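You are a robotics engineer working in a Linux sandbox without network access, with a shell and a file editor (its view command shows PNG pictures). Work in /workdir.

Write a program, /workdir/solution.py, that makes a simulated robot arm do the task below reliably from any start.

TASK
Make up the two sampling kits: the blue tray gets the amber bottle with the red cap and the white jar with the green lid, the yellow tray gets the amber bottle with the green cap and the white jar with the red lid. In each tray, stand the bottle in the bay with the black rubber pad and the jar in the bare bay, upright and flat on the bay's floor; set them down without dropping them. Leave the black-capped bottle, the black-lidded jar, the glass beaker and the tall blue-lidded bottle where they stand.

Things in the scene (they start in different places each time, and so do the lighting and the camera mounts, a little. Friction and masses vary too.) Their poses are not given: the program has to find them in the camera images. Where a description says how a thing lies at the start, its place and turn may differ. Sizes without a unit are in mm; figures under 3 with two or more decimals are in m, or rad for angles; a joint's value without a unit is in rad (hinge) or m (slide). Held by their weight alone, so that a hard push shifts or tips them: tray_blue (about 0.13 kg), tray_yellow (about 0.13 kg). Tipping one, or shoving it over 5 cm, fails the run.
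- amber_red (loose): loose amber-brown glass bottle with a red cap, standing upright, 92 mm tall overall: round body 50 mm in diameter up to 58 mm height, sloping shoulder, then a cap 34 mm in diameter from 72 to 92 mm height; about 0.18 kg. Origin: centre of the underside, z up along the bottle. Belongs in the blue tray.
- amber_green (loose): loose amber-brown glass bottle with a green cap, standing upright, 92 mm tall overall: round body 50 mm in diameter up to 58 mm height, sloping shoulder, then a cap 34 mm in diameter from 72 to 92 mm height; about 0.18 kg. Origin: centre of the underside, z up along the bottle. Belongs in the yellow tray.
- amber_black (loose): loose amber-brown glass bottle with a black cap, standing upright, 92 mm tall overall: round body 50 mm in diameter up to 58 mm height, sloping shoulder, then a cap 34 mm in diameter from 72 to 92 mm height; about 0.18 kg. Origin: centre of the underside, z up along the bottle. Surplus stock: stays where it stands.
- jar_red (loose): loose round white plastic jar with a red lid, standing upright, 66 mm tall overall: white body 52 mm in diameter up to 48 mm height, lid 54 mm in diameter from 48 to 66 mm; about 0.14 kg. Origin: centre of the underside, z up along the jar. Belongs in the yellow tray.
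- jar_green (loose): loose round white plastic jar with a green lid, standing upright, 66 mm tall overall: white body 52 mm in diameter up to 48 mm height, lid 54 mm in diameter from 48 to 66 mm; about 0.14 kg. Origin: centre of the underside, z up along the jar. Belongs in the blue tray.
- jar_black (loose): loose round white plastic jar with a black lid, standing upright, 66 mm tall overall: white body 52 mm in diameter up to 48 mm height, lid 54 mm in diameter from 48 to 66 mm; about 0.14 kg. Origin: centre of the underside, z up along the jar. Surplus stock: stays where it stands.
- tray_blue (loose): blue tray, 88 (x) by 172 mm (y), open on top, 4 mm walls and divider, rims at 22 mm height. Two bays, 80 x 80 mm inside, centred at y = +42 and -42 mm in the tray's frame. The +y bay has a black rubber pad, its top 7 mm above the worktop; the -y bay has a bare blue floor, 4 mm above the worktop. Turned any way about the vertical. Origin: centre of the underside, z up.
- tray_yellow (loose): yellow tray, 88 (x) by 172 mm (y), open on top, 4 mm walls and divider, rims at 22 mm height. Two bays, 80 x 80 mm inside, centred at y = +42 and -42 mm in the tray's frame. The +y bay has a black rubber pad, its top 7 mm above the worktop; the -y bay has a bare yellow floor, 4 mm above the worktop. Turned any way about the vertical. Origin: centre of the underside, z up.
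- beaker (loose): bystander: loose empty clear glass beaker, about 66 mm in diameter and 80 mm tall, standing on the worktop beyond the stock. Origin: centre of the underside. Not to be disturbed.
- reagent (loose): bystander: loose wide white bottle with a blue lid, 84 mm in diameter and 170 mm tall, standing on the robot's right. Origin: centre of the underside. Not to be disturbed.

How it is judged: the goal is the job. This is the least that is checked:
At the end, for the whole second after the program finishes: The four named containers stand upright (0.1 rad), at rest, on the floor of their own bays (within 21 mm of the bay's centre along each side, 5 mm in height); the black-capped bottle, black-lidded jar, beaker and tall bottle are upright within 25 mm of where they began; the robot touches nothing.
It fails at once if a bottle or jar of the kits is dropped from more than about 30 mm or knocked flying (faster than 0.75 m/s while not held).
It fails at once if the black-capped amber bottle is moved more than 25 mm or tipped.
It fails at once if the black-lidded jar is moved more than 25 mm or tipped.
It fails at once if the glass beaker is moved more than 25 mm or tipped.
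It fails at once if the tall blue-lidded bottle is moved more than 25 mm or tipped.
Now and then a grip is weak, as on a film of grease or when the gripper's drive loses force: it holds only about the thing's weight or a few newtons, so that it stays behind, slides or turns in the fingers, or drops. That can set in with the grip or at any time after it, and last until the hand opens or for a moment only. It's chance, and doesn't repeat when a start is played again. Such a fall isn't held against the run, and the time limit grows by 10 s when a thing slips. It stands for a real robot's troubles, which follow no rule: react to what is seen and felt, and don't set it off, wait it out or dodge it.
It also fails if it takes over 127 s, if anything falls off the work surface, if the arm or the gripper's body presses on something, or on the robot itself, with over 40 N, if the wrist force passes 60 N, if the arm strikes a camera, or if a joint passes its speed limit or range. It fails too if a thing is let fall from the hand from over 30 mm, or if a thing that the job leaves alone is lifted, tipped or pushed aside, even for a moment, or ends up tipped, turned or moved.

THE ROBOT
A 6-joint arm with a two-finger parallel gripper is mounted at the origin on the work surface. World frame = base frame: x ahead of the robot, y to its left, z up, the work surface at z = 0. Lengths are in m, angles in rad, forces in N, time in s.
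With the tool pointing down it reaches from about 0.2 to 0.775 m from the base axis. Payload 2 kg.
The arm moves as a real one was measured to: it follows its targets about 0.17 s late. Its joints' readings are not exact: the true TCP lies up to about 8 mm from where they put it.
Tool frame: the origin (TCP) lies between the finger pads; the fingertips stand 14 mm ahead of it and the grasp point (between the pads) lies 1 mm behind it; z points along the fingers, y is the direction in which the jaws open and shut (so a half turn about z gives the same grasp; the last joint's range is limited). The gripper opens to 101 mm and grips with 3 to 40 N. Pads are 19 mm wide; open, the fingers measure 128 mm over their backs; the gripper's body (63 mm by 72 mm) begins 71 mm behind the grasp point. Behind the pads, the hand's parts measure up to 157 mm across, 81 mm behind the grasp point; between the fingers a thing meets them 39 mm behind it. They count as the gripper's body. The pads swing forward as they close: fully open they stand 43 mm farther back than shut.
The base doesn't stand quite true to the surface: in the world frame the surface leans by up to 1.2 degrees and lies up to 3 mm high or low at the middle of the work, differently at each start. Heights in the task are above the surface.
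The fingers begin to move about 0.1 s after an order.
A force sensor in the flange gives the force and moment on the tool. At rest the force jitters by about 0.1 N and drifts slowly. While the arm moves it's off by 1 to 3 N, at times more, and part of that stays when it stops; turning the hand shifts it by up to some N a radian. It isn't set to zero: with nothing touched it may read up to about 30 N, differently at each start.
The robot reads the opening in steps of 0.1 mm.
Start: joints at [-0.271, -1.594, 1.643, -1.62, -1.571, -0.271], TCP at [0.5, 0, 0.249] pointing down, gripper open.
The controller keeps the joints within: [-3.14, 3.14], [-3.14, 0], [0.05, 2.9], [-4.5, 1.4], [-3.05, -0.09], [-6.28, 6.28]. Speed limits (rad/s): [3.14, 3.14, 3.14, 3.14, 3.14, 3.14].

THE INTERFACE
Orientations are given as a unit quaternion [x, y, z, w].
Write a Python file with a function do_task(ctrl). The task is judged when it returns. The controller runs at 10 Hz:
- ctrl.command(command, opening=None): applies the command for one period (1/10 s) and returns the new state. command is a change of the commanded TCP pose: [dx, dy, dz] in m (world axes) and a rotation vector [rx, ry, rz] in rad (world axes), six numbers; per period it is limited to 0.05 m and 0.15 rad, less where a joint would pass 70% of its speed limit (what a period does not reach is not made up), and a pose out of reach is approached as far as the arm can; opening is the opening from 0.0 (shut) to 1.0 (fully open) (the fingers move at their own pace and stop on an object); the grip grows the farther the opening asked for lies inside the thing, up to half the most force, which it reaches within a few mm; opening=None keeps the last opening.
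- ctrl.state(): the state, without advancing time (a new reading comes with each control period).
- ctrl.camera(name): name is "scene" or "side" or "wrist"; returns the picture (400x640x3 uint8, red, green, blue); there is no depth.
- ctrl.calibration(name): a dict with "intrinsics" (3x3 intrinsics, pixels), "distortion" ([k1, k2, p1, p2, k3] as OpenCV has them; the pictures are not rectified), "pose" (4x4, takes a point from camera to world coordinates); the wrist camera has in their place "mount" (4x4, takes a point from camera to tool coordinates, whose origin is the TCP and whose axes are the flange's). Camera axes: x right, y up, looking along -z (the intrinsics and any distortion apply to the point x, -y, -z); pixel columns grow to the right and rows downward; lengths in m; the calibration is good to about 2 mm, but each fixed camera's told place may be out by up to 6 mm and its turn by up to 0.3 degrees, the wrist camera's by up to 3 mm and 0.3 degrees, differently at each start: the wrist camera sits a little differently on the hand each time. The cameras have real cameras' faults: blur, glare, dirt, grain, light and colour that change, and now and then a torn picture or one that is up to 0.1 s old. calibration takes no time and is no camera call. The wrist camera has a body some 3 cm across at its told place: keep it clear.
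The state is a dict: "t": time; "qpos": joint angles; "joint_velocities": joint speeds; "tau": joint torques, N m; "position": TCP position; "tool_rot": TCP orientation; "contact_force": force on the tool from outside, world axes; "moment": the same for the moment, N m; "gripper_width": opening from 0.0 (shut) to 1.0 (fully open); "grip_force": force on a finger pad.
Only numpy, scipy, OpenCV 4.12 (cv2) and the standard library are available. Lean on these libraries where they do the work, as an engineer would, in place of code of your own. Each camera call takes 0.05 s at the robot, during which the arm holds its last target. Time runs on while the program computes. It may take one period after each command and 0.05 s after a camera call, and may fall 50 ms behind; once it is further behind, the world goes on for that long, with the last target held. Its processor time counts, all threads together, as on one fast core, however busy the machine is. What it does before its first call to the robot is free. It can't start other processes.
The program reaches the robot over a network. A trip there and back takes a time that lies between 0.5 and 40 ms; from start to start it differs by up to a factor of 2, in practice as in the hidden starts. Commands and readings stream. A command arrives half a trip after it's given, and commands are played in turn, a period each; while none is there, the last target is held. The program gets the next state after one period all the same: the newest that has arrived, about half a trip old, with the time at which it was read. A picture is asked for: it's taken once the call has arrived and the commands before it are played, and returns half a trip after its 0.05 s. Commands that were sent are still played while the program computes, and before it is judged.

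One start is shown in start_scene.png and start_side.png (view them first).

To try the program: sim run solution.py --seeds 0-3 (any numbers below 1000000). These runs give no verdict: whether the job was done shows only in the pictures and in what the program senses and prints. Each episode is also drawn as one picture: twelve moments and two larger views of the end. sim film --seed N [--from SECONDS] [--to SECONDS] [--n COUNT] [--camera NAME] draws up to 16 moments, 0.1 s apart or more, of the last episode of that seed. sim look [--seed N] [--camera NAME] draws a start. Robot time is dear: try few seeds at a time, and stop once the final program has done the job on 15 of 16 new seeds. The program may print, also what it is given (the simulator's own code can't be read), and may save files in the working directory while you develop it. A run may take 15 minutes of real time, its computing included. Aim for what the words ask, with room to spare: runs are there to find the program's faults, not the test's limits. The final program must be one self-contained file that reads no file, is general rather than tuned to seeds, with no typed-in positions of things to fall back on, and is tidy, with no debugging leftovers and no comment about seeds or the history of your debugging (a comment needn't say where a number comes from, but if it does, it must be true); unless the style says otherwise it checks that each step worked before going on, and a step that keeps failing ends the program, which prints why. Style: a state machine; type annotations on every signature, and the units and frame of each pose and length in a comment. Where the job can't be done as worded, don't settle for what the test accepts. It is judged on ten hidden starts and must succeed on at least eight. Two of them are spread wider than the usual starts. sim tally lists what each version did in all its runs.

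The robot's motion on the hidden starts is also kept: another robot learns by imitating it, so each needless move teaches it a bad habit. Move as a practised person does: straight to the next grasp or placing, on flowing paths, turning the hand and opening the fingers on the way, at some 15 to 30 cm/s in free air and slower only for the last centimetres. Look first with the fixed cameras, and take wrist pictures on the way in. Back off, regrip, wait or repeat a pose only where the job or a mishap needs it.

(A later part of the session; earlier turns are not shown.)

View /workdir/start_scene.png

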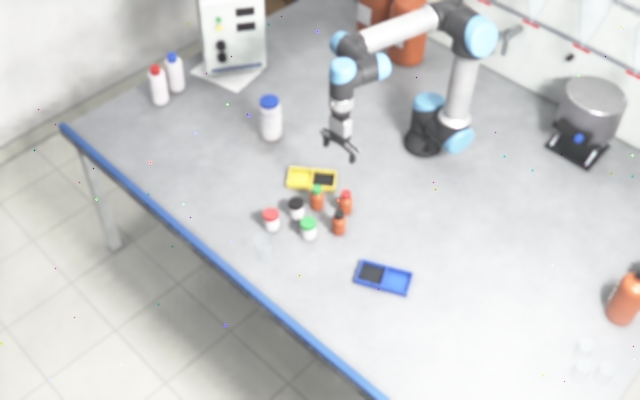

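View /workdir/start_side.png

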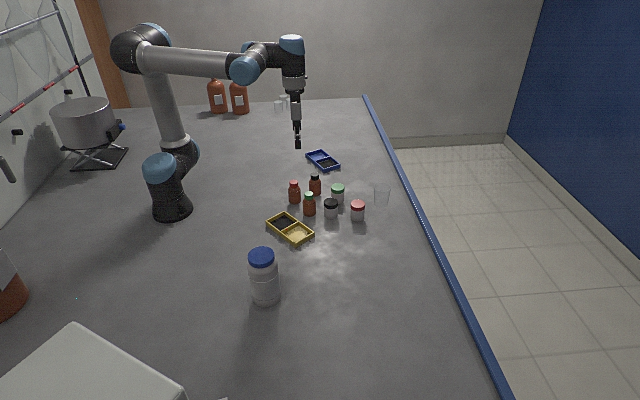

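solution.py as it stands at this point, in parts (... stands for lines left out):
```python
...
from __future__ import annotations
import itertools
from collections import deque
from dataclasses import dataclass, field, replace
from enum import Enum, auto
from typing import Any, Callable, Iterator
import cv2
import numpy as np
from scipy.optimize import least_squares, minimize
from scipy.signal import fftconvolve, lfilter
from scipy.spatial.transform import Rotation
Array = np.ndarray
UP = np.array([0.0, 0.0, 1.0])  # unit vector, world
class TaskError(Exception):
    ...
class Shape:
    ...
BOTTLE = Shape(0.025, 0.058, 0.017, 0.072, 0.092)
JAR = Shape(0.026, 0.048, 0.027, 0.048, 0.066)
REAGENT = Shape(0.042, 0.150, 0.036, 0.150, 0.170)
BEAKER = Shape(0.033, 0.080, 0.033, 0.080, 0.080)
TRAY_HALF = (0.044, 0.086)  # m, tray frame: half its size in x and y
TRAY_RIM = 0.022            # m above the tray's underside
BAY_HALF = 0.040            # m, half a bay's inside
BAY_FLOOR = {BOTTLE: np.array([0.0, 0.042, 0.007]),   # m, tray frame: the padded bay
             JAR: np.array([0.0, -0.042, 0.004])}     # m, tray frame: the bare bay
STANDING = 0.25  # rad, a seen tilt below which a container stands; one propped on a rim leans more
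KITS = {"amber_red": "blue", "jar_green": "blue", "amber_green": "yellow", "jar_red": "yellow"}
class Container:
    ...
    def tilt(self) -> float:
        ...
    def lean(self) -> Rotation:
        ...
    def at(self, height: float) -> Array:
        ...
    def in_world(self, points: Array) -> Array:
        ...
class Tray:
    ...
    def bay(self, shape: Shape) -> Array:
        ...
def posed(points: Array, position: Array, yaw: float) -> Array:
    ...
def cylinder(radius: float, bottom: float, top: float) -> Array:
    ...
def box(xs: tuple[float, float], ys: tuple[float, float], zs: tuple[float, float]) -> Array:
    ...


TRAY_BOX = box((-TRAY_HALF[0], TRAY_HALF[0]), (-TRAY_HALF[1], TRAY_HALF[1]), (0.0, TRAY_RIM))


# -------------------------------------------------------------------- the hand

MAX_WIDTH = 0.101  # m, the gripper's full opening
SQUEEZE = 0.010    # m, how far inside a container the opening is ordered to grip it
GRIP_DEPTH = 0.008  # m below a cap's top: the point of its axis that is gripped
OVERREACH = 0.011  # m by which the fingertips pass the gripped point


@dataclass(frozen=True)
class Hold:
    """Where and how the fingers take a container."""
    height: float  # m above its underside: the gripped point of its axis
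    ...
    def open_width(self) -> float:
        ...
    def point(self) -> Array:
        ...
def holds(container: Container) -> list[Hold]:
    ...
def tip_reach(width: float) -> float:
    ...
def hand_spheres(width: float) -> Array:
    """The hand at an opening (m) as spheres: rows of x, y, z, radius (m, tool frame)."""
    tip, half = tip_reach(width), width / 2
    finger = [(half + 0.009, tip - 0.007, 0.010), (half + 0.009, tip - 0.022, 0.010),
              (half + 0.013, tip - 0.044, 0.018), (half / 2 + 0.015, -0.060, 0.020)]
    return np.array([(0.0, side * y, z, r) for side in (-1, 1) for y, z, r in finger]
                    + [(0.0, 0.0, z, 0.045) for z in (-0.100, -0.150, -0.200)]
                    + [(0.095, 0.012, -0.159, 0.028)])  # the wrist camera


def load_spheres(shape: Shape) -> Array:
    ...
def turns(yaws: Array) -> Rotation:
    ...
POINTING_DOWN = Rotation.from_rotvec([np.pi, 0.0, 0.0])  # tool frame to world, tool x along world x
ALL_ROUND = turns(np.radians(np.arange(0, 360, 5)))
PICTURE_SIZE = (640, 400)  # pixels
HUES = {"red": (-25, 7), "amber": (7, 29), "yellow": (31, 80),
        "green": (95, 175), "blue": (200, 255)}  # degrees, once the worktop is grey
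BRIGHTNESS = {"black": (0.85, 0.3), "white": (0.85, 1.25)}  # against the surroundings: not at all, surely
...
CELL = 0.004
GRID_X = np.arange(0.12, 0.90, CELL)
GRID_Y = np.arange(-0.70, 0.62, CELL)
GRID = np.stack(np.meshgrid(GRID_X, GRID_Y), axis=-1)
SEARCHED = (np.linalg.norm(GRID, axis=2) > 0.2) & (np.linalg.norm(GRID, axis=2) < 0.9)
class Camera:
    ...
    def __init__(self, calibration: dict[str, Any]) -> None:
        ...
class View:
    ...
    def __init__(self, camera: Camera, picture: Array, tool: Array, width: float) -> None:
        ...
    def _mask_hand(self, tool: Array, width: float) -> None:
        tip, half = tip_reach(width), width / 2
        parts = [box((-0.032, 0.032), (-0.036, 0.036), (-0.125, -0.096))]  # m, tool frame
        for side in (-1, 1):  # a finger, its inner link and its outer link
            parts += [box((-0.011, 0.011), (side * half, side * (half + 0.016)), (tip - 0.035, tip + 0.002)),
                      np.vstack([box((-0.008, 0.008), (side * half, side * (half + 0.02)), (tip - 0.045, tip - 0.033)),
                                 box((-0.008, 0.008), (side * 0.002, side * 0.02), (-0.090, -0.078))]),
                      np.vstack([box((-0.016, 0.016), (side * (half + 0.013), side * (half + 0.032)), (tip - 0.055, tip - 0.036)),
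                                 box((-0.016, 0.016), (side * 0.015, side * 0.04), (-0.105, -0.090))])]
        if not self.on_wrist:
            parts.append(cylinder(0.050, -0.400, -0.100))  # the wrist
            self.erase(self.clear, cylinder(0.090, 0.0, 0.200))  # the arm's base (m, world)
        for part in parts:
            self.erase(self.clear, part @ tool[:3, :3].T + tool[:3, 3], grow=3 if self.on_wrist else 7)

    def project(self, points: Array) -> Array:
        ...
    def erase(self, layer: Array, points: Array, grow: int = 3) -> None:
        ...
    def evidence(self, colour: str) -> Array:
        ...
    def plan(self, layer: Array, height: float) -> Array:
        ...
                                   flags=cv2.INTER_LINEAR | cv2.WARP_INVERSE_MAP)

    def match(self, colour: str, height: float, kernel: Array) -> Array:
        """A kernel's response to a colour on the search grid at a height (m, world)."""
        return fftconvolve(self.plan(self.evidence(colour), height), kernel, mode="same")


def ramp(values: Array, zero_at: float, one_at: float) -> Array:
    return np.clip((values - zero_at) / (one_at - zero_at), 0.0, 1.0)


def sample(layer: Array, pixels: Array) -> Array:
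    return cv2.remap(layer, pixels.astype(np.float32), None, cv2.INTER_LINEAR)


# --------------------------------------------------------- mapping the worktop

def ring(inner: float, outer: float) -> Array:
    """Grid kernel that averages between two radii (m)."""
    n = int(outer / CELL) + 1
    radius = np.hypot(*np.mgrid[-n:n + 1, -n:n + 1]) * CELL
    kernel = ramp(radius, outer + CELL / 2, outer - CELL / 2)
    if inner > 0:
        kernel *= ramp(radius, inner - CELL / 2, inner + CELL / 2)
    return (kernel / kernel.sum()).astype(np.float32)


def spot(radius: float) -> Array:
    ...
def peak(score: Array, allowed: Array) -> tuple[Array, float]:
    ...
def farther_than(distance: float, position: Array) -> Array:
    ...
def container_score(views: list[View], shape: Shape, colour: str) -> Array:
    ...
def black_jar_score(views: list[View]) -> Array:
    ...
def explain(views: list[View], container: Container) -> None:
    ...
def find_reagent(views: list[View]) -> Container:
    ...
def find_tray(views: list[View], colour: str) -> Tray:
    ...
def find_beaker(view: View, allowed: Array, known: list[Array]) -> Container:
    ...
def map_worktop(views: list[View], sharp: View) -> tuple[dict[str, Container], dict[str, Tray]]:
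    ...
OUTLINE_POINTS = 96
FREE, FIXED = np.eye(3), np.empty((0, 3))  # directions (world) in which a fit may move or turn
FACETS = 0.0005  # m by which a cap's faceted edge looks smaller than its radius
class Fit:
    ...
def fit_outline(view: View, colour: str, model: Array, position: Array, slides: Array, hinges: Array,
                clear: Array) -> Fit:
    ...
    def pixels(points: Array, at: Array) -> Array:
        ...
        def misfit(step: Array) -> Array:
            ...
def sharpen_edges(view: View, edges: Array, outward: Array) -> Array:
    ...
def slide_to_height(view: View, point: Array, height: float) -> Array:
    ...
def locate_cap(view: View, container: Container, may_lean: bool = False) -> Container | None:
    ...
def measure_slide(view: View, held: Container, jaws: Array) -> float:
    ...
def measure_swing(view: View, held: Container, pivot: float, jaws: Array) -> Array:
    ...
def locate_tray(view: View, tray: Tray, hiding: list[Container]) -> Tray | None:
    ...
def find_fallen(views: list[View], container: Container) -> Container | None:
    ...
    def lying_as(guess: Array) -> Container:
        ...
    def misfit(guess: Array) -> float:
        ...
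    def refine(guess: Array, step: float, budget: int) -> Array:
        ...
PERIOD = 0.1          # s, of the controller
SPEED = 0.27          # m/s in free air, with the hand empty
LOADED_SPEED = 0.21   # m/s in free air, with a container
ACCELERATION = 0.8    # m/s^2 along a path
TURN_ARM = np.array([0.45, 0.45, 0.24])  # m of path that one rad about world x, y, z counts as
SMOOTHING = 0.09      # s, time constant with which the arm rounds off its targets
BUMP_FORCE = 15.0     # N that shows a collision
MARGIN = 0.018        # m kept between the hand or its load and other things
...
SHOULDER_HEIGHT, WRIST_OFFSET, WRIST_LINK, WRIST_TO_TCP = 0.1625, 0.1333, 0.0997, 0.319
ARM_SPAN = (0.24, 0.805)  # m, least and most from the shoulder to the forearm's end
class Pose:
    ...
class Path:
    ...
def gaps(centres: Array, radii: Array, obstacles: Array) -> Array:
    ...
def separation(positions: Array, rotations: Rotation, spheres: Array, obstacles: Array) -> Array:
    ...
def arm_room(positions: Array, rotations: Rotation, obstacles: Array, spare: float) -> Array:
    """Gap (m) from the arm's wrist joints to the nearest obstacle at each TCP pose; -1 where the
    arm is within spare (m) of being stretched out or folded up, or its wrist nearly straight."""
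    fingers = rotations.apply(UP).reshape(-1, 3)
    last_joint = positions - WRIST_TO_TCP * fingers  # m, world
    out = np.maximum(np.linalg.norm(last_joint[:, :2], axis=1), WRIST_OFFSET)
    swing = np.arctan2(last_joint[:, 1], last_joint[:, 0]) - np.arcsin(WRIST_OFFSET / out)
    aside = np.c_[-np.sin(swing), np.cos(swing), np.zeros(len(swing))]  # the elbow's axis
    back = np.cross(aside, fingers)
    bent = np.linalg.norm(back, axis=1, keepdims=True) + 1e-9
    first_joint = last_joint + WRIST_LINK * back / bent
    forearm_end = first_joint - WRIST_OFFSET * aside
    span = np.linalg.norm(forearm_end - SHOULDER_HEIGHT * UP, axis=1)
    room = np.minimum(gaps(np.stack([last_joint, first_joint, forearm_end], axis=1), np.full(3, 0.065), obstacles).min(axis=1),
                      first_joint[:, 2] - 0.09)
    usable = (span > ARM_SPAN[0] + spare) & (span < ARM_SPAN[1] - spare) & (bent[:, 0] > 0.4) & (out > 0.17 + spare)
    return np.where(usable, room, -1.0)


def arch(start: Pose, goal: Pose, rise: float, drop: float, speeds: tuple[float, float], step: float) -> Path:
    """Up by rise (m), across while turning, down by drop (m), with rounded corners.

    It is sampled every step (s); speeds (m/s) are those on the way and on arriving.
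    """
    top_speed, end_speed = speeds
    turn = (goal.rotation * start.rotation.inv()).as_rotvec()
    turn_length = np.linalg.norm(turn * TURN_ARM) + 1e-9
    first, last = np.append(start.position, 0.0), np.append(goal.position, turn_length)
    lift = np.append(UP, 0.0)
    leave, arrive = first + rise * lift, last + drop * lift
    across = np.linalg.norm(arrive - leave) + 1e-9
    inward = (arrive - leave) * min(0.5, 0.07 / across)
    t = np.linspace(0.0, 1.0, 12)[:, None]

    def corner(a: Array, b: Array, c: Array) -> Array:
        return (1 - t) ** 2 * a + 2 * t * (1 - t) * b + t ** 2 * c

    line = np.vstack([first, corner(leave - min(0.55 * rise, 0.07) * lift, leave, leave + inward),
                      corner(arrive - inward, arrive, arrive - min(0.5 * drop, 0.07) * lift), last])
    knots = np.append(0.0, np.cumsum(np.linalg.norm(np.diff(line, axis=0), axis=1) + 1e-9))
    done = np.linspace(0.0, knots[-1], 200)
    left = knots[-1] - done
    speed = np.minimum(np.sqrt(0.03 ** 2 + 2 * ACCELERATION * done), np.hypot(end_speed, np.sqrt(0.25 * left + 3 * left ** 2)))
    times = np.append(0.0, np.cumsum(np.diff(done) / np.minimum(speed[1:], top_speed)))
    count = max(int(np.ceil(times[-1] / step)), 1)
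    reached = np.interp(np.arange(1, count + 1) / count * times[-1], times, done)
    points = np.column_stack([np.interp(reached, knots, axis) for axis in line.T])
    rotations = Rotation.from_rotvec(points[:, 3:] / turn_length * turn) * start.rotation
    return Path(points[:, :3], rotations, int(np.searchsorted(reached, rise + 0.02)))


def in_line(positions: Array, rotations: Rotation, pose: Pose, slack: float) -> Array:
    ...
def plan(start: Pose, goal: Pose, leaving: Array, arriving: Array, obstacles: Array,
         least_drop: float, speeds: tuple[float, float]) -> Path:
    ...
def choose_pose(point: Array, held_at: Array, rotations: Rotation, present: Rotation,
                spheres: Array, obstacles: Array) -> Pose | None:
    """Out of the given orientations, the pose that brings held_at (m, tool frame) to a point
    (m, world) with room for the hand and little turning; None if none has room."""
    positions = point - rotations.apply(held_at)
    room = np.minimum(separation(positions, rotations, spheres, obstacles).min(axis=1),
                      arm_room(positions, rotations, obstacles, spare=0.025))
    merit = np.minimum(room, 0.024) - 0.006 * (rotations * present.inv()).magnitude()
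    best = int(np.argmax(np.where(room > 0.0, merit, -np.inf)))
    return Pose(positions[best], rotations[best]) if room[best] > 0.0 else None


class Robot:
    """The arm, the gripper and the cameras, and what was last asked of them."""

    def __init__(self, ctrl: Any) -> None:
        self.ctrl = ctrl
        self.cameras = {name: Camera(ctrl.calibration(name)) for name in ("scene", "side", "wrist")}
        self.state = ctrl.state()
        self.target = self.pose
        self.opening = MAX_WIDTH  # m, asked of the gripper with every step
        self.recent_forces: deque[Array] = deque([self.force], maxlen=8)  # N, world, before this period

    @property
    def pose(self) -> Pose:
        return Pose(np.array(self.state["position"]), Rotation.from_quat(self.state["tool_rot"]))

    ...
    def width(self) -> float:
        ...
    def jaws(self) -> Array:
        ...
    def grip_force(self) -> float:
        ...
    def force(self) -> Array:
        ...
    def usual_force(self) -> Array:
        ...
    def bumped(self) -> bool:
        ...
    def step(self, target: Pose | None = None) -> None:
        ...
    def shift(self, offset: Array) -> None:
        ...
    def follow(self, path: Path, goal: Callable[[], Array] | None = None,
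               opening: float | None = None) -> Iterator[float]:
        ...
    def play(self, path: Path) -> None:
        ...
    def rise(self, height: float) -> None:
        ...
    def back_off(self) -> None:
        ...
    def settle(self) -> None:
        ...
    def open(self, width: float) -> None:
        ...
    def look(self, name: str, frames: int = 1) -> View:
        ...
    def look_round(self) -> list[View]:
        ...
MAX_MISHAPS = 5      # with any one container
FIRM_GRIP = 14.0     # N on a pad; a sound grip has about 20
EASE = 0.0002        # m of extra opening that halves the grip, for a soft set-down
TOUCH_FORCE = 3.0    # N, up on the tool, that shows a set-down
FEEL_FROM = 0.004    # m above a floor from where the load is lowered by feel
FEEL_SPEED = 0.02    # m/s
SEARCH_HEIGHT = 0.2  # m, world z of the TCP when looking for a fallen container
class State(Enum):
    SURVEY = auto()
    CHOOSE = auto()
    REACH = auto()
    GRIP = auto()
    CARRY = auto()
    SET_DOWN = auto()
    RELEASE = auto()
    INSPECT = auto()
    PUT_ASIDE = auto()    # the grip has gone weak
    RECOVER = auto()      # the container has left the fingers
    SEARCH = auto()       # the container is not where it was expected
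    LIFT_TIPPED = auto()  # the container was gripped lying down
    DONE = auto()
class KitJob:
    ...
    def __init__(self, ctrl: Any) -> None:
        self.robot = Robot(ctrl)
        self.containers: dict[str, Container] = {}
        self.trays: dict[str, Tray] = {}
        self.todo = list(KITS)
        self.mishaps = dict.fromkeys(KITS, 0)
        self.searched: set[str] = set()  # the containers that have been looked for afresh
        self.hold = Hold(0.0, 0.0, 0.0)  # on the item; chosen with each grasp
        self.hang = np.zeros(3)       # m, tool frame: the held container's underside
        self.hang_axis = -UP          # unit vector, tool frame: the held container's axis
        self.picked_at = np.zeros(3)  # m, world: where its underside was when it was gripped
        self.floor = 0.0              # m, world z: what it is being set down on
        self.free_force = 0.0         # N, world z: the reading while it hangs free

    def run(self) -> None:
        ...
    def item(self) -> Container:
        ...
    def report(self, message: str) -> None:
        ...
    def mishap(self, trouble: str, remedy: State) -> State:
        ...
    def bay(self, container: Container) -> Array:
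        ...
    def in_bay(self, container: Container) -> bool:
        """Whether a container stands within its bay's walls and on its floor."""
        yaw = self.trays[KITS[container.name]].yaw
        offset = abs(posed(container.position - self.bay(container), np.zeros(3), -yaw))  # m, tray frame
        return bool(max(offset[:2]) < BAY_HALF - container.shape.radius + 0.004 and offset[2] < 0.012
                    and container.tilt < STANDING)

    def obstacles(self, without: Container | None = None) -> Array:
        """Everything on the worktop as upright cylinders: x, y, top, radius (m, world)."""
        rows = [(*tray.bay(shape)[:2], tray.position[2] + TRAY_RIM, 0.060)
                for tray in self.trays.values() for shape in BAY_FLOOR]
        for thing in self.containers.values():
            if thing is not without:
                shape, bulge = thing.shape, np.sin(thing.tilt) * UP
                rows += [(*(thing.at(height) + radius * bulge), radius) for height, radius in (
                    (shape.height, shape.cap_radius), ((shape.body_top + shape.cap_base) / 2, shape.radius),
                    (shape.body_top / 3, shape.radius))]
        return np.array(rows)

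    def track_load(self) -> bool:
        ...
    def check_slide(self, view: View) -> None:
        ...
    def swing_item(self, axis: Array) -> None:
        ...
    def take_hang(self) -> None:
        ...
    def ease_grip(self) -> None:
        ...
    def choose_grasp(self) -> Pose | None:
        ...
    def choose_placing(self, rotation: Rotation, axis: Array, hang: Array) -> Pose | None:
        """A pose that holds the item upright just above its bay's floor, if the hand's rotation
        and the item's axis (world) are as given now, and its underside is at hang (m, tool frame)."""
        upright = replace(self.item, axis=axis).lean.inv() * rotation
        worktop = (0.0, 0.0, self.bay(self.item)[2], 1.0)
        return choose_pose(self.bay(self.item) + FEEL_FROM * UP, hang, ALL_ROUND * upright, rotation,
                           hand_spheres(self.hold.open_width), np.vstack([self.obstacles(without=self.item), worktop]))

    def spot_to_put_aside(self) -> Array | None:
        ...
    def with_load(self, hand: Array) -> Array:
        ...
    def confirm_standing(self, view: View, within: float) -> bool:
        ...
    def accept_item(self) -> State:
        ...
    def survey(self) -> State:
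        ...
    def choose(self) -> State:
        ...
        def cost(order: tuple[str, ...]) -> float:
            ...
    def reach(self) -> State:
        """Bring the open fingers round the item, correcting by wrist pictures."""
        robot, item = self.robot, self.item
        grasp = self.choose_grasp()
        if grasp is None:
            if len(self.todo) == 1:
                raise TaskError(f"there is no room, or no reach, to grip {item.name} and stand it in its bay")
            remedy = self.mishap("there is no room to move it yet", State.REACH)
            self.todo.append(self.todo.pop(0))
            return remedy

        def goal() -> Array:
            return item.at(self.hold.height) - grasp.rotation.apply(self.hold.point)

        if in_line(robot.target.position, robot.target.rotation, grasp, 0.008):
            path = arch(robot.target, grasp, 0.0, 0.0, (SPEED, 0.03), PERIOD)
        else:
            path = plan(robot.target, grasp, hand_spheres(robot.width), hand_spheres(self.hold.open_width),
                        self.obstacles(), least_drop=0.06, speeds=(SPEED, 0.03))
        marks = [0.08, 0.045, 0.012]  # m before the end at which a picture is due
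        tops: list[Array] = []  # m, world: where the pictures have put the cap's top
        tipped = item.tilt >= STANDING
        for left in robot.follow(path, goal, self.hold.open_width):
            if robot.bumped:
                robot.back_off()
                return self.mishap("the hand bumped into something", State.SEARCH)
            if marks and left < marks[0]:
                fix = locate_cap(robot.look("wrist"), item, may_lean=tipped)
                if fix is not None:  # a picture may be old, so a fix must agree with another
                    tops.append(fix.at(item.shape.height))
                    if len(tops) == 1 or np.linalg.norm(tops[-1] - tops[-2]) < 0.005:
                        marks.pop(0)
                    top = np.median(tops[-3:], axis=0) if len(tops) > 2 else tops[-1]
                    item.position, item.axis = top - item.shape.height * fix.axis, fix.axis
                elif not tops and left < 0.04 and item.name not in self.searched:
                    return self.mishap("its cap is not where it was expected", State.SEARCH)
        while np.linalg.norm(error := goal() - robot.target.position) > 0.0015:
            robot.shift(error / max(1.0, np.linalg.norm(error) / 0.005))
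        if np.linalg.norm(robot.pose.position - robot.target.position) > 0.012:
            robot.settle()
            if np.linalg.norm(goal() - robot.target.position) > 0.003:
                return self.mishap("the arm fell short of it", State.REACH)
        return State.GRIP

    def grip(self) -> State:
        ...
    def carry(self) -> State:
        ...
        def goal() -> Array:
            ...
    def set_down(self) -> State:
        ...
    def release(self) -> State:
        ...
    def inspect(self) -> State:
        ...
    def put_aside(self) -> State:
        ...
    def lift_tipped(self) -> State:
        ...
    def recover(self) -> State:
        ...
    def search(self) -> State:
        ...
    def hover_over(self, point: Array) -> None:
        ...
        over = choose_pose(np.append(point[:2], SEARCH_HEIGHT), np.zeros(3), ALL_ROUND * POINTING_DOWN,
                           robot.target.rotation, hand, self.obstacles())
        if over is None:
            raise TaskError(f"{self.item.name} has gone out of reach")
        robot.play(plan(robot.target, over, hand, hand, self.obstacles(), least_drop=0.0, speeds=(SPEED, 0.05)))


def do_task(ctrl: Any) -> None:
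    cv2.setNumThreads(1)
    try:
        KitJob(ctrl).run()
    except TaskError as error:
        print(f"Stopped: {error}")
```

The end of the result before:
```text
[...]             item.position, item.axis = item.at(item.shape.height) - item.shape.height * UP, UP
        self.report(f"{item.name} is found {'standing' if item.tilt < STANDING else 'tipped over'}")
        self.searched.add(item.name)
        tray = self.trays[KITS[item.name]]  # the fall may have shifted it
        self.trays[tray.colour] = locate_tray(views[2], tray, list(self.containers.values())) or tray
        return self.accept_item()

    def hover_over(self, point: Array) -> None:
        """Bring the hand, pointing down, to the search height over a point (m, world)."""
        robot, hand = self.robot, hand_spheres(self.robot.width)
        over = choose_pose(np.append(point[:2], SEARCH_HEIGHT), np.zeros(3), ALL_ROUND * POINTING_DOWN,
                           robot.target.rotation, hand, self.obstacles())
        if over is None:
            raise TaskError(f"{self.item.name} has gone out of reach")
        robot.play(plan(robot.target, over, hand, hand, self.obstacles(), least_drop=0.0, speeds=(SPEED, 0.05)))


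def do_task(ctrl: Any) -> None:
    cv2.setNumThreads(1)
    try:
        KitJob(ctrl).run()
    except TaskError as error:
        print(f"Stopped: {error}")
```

```bash
cd /workdir && cp solution.py dev/v2.py && python3 - <<'E'
s=open('solution.py').read()
def rep(a,b):
    global s
    assert s.count(a)==1,a
    s=s.replace(a,b)
rep('''            parts += [box((-0.011, 0.011), (side * half, side * (half + 0.016)), (tip - 0.035, tip + 0.002)),
                      np.vstack([box((-0.008, 0.008), (side * half, side * (half + 0.02)), (tip - 0.045, tip - 0.033)),
                                 box((-0.008, 0.008), (side * 0.002, side * 0.02), (-0.090, -0.078))]),
                      np.vstack([box((-0.016, 0.016), (side * (half + 0.013), side * (half + 0.032)), (tip - 0.055, tip - 0.036)),
                                 box((-0.016, 0.016), (side * 0.015, side * 0.04), (-0.105, -0.090))])]
''','''            parts += [part * (1, side, 1) for part in (finger, inner_link, outer_link)]
''')
rep('''        tip, half = tip_reach(width), width / 2
        parts = [box((-0.032, 0.032), (-0.036, 0.036), (-0.125, -0.096))]  # m, tool frame
        for side in (-1, 1):  # a finger, its inner link and its outer link
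''','''        """Mark the pixels that the hand hides; its parts are boxes (m, tool frame)."""
        tip, half = tip_reach(width), width / 2
        finger = box((-0.011, 0.011), (half, half + 0.016), (tip - 0.035, tip + 0.002))
        inner_link = np.vstack([box((-0.008, 0.008), (half, half + 0.02), (tip - 0.045, tip - 0.033)),
                                box((-0.008, 0.008), (0.002, 0.02), (-0.090, -0.078))])
        outer_link = np.vstack([box((-0.016, 0.016), (half + 0.013, half + 0.032), (tip - 0.055, tip - 0.036)),
                                box((-0.016, 0.016), (0.015, 0.04), (-0.105, -0.090))])
        parts = [box((-0.032, 0.032), (-0.036, 0.036), (-0.125, -0.096))]
        for side in (-1, 1):
''')
rep('''    room = np.minimum(gaps(np.stack([last_joint, first_joint, forearm_end], axis=1), np.full(3, 0.065), obstacles).min(axis=1),
                      first_joint[:, 2] - 0.09)
''','''    joints = np.stack([last_joint, first_joint, forearm_end], axis=1)
    room = np.minimum(gaps(joints, np.full(3, 0.065), obstacles).min(axis=1), first_joint[:, 2] - 0.09)
''')
rep('''    speed = np.minimum(np.sqrt(0.03 ** 2 + 2 * ACCELERATION * done), np.hypot(end_speed, np.sqrt(0.25 * left + 3 * left ** 2)))
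''','''    speed = np.minimum(np.sqrt(0.03 ** 2 + 2 * ACCELERATION * done),
                       np.sqrt(end_speed ** 2 + 0.25 * left + 3 * left ** 2))
''')
rep('''        worktop = (0.0, 0.0, self.bay(self.item)[2], 1.0)
        return choose_pose(self.bay(self.item) + FEEL_FROM * UP, hang, ALL_ROUND * upright, rotation,
                           hand_spheres(self.hold.open_width), np.vstack([self.obstacles(without=self.item), worktop]))
''','''        bay = self.bay(self.item)
        obstacles = np.vstack([self.obstacles(without=self.item), (0.0, 0.0, bay[2], 1.0)])  # with the worktop
        return choose_pose(bay + FEEL_FROM * UP, hang, ALL_ROUND * upright, rotation,
                           hand_spheres(self.hold.open_width), obstacles)
''')
rep('''    def obstacles(self, without''','''    def bay_blocked(self) -> bool:
        """Whether another container, having fallen, takes up the item's place in its bay."""
        item = self.item
        return any(np.linalg.norm((other.at(height) - self.bay(item))[:2]) < item.shape.radius + 0.015
                   for other in self.containers.values() if other is not item
                   for height in np.linspace(0.01, other.shape.height - 0.01, 4))

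    def obstacles(self, without''')
rep('''        grasp = self.choose_grasp()
''','''        grasp = None if self.bay_blocked() else self.choose_grasp()
''')
rep('''        self.hold = Hold(0.0, 0.0, 0.0)  # on the item; chosen with each grasp
        self.hang = np.zeros(3)       # m, tool frame: the held container's underside
        self.hang_axis = -UP          # unit vector, tool frame: the held container's axis
        self.picked_at = np.zeros(3)  # m, world: where its underside was when it was gripped
        self.floor = 0.0              # m, world z: what it is being set down on
        self.free_force = 0.0         # N, world z: the reading while it hangs free
''','''        self.hold = Hold(0.0, 0.0, 0.0)  # on the item; chosen with each grasp
        self.hang = np.zeros(3)          # m, tool frame: the held container's underside
        self.hang_axis = -UP             # unit vector, tool frame: the held container's axis
        self.picked_at = np.zeros(3)     # m, world: where its underside was when it was gripped
        self.floor = 0.0                 # m, world z: what it is being set down on
        self.free_force = 0.0            # N, world z: the reading while it hangs free
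''')
rep('''MAX_WIDTH = 0.101  # m, the gripper's full opening
SQUEEZE = 0.010    # m, how far inside a container the opening is ordered to grip it
GRIP_DEPTH = 0.008  # m below a cap's top: the point of its axis that is gripped
OVERREACH = 0.011  # m by''','''MAX_WIDTH = 0.101   # m, the gripper's full opening
SQUEEZE = 0.010     # m, how far inside a container the opening is ordered to grip it
GRIP_DEPTH = 0.008  # m below a cap's top: the point of its axis that is gripped
OVERREACH = 0.011   # m by''')
rep('''    """Grid kernel that averages''','''    """Grid kernel that averages''')
rep('''def ramp(values: Array, zero_at: float, one_at: float) -> Array:
''','''def ramp(values: Array, zero_at: float, one_at: float) -> Array:
    """Values scaled to run from 0 to 1, and cut off there."""
''')
rep('''def sample(layer: Array, pixels: Array) -> Array:
''','''def sample(layer: Array, pixels: Array) -> Array:
    """A layer's values at (column, row) places."""
''')
rep('''    def pose(self) -> Pose:
''','''    def pose(self) -> Pose:
        """The TCP's pose as read (m, world)."""
''')
rep('''def do_task(ctrl: Any) -> None:
''','''def do_task(ctrl: Any) -> None:
    """Make up both kits, or print why that cannot be done."""
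''')
open('solution.py','w').write(s)
E
awk 'length>120{print FILENAME": "FNR": "length}' solution.py
python3 - <<'E'
import ast
t=ast.parse(open('/workdir/solution.py').read())
for n in ast.walk(t):
    if isinstance(n,ast.FunctionDef):
        if n.returns is None or any(a.annotation is None and a.arg!='self' for a in n.args.args): print('unannotated',n.name)
names={n.id for n in ast.walk(t) if isinstance(n,ast.Name) and isinstance(n.ctx,ast.Load)}|{n.attr for n in ast.walk(t) if isinstance(n,ast.Attribute)}
for n in ast.walk(t):
    if isinstance(n,(ast.FunctionDef,ast.ClassDef)) and n.name not in names and not n.name.startswith('__'): print('unused',n.name)
    if isinstance(n,ast.alias) and (n.asname or n.name) not in names: print('unused import',n.name)
for n in t.body:
    if isinstance(n,ast.Assign):
        for x in ast.walk(n.targets[0]):
            if isinstance(x,ast.Name) and x.id not in names: print('unused',x.id)
E
sim run solution.py --seeds 100-103
```

```text
unused do_task
unused import annotations
seed 100: ran (26.91 s, 0.46 s of it while the program computed)
  peaks (forces smoothed over 0.04 s; joint_speed as a share of its limit): {'wrist_N': 16.83, 'joint_speed': 0.25}
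  printed:
      6.0 s  jar_red stands in the yellow tray
     11.2 s  amber_green stands in the yellow tray
     18.6 s  jar_green stands in the blue tray
     24.1 s  amber_red stands in the blue tray
     25.6 s  both kits are made up
seed 101: ran (26.82 s, 0.47 s of it while the program computed)
  peaks (forces smoothed over 0.04 s; joint_speed as a share of its limit): {'wrist_N': 17.38, 'joint_speed': 0.23}
  printed:
      6.6 s  jar_red stands in the yellow tray
     12.8 s  amber_green stands in the yellow tray
     19.1 s  amber_red stands in the blue tray
     24.1 s  jar_green stands in the blue tray
     25.5 s  both kits are made up
seed 102: ran (29.91 s, 0.48 s of it while the program computed)
  peaks (forces smoothed over 0.04 s; joint_speed as a share of its limit): {'wrist_N': 16.95, 'joint_speed': 0.25}
  printed:
      7.3 s  jar_red stands in the yellow tray
     14.2 s  amber_green stands in the yellow tray
     20.9 s  amber_red stands in the blue tray
     27.1 s  jar_green stands in the blue tray
     28.6 s  both kits are made up
seed 103: ran (26.39 s, 0.33 s of it while the program computed)
  peaks (forces smoothed over 0.04 s; joint_speed as a share of its limit): {'wrist_N': 14.89, 'joint_speed': 0.25}
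  printed:
      6.5 s  jar_red stands in the yellow tray
     12.0 s  amber_green stands in the yellow tray
     19.0 s  jar_green stands in the blue tray
     23.6 s  amber_red stands in the blue tray
     25.0 s  both kits are made up
seed 100 drawn, picture: /workdir/pics/film_75_100.png
seed 101 drawn, picture: /workdir/pics/film_75_101.png
seed 102 drawn, picture: /workdir/pics/film_75_102.png
seed 103 drawn, picture: /workdir/pics/film_75_103.png
4 run
```

View /workdir/pics/film_75_100.png

View /workdir/pics/film_75_101.png

View /workdir/pics/film_75_102.png

View /workdir/pics/film_75_103.png

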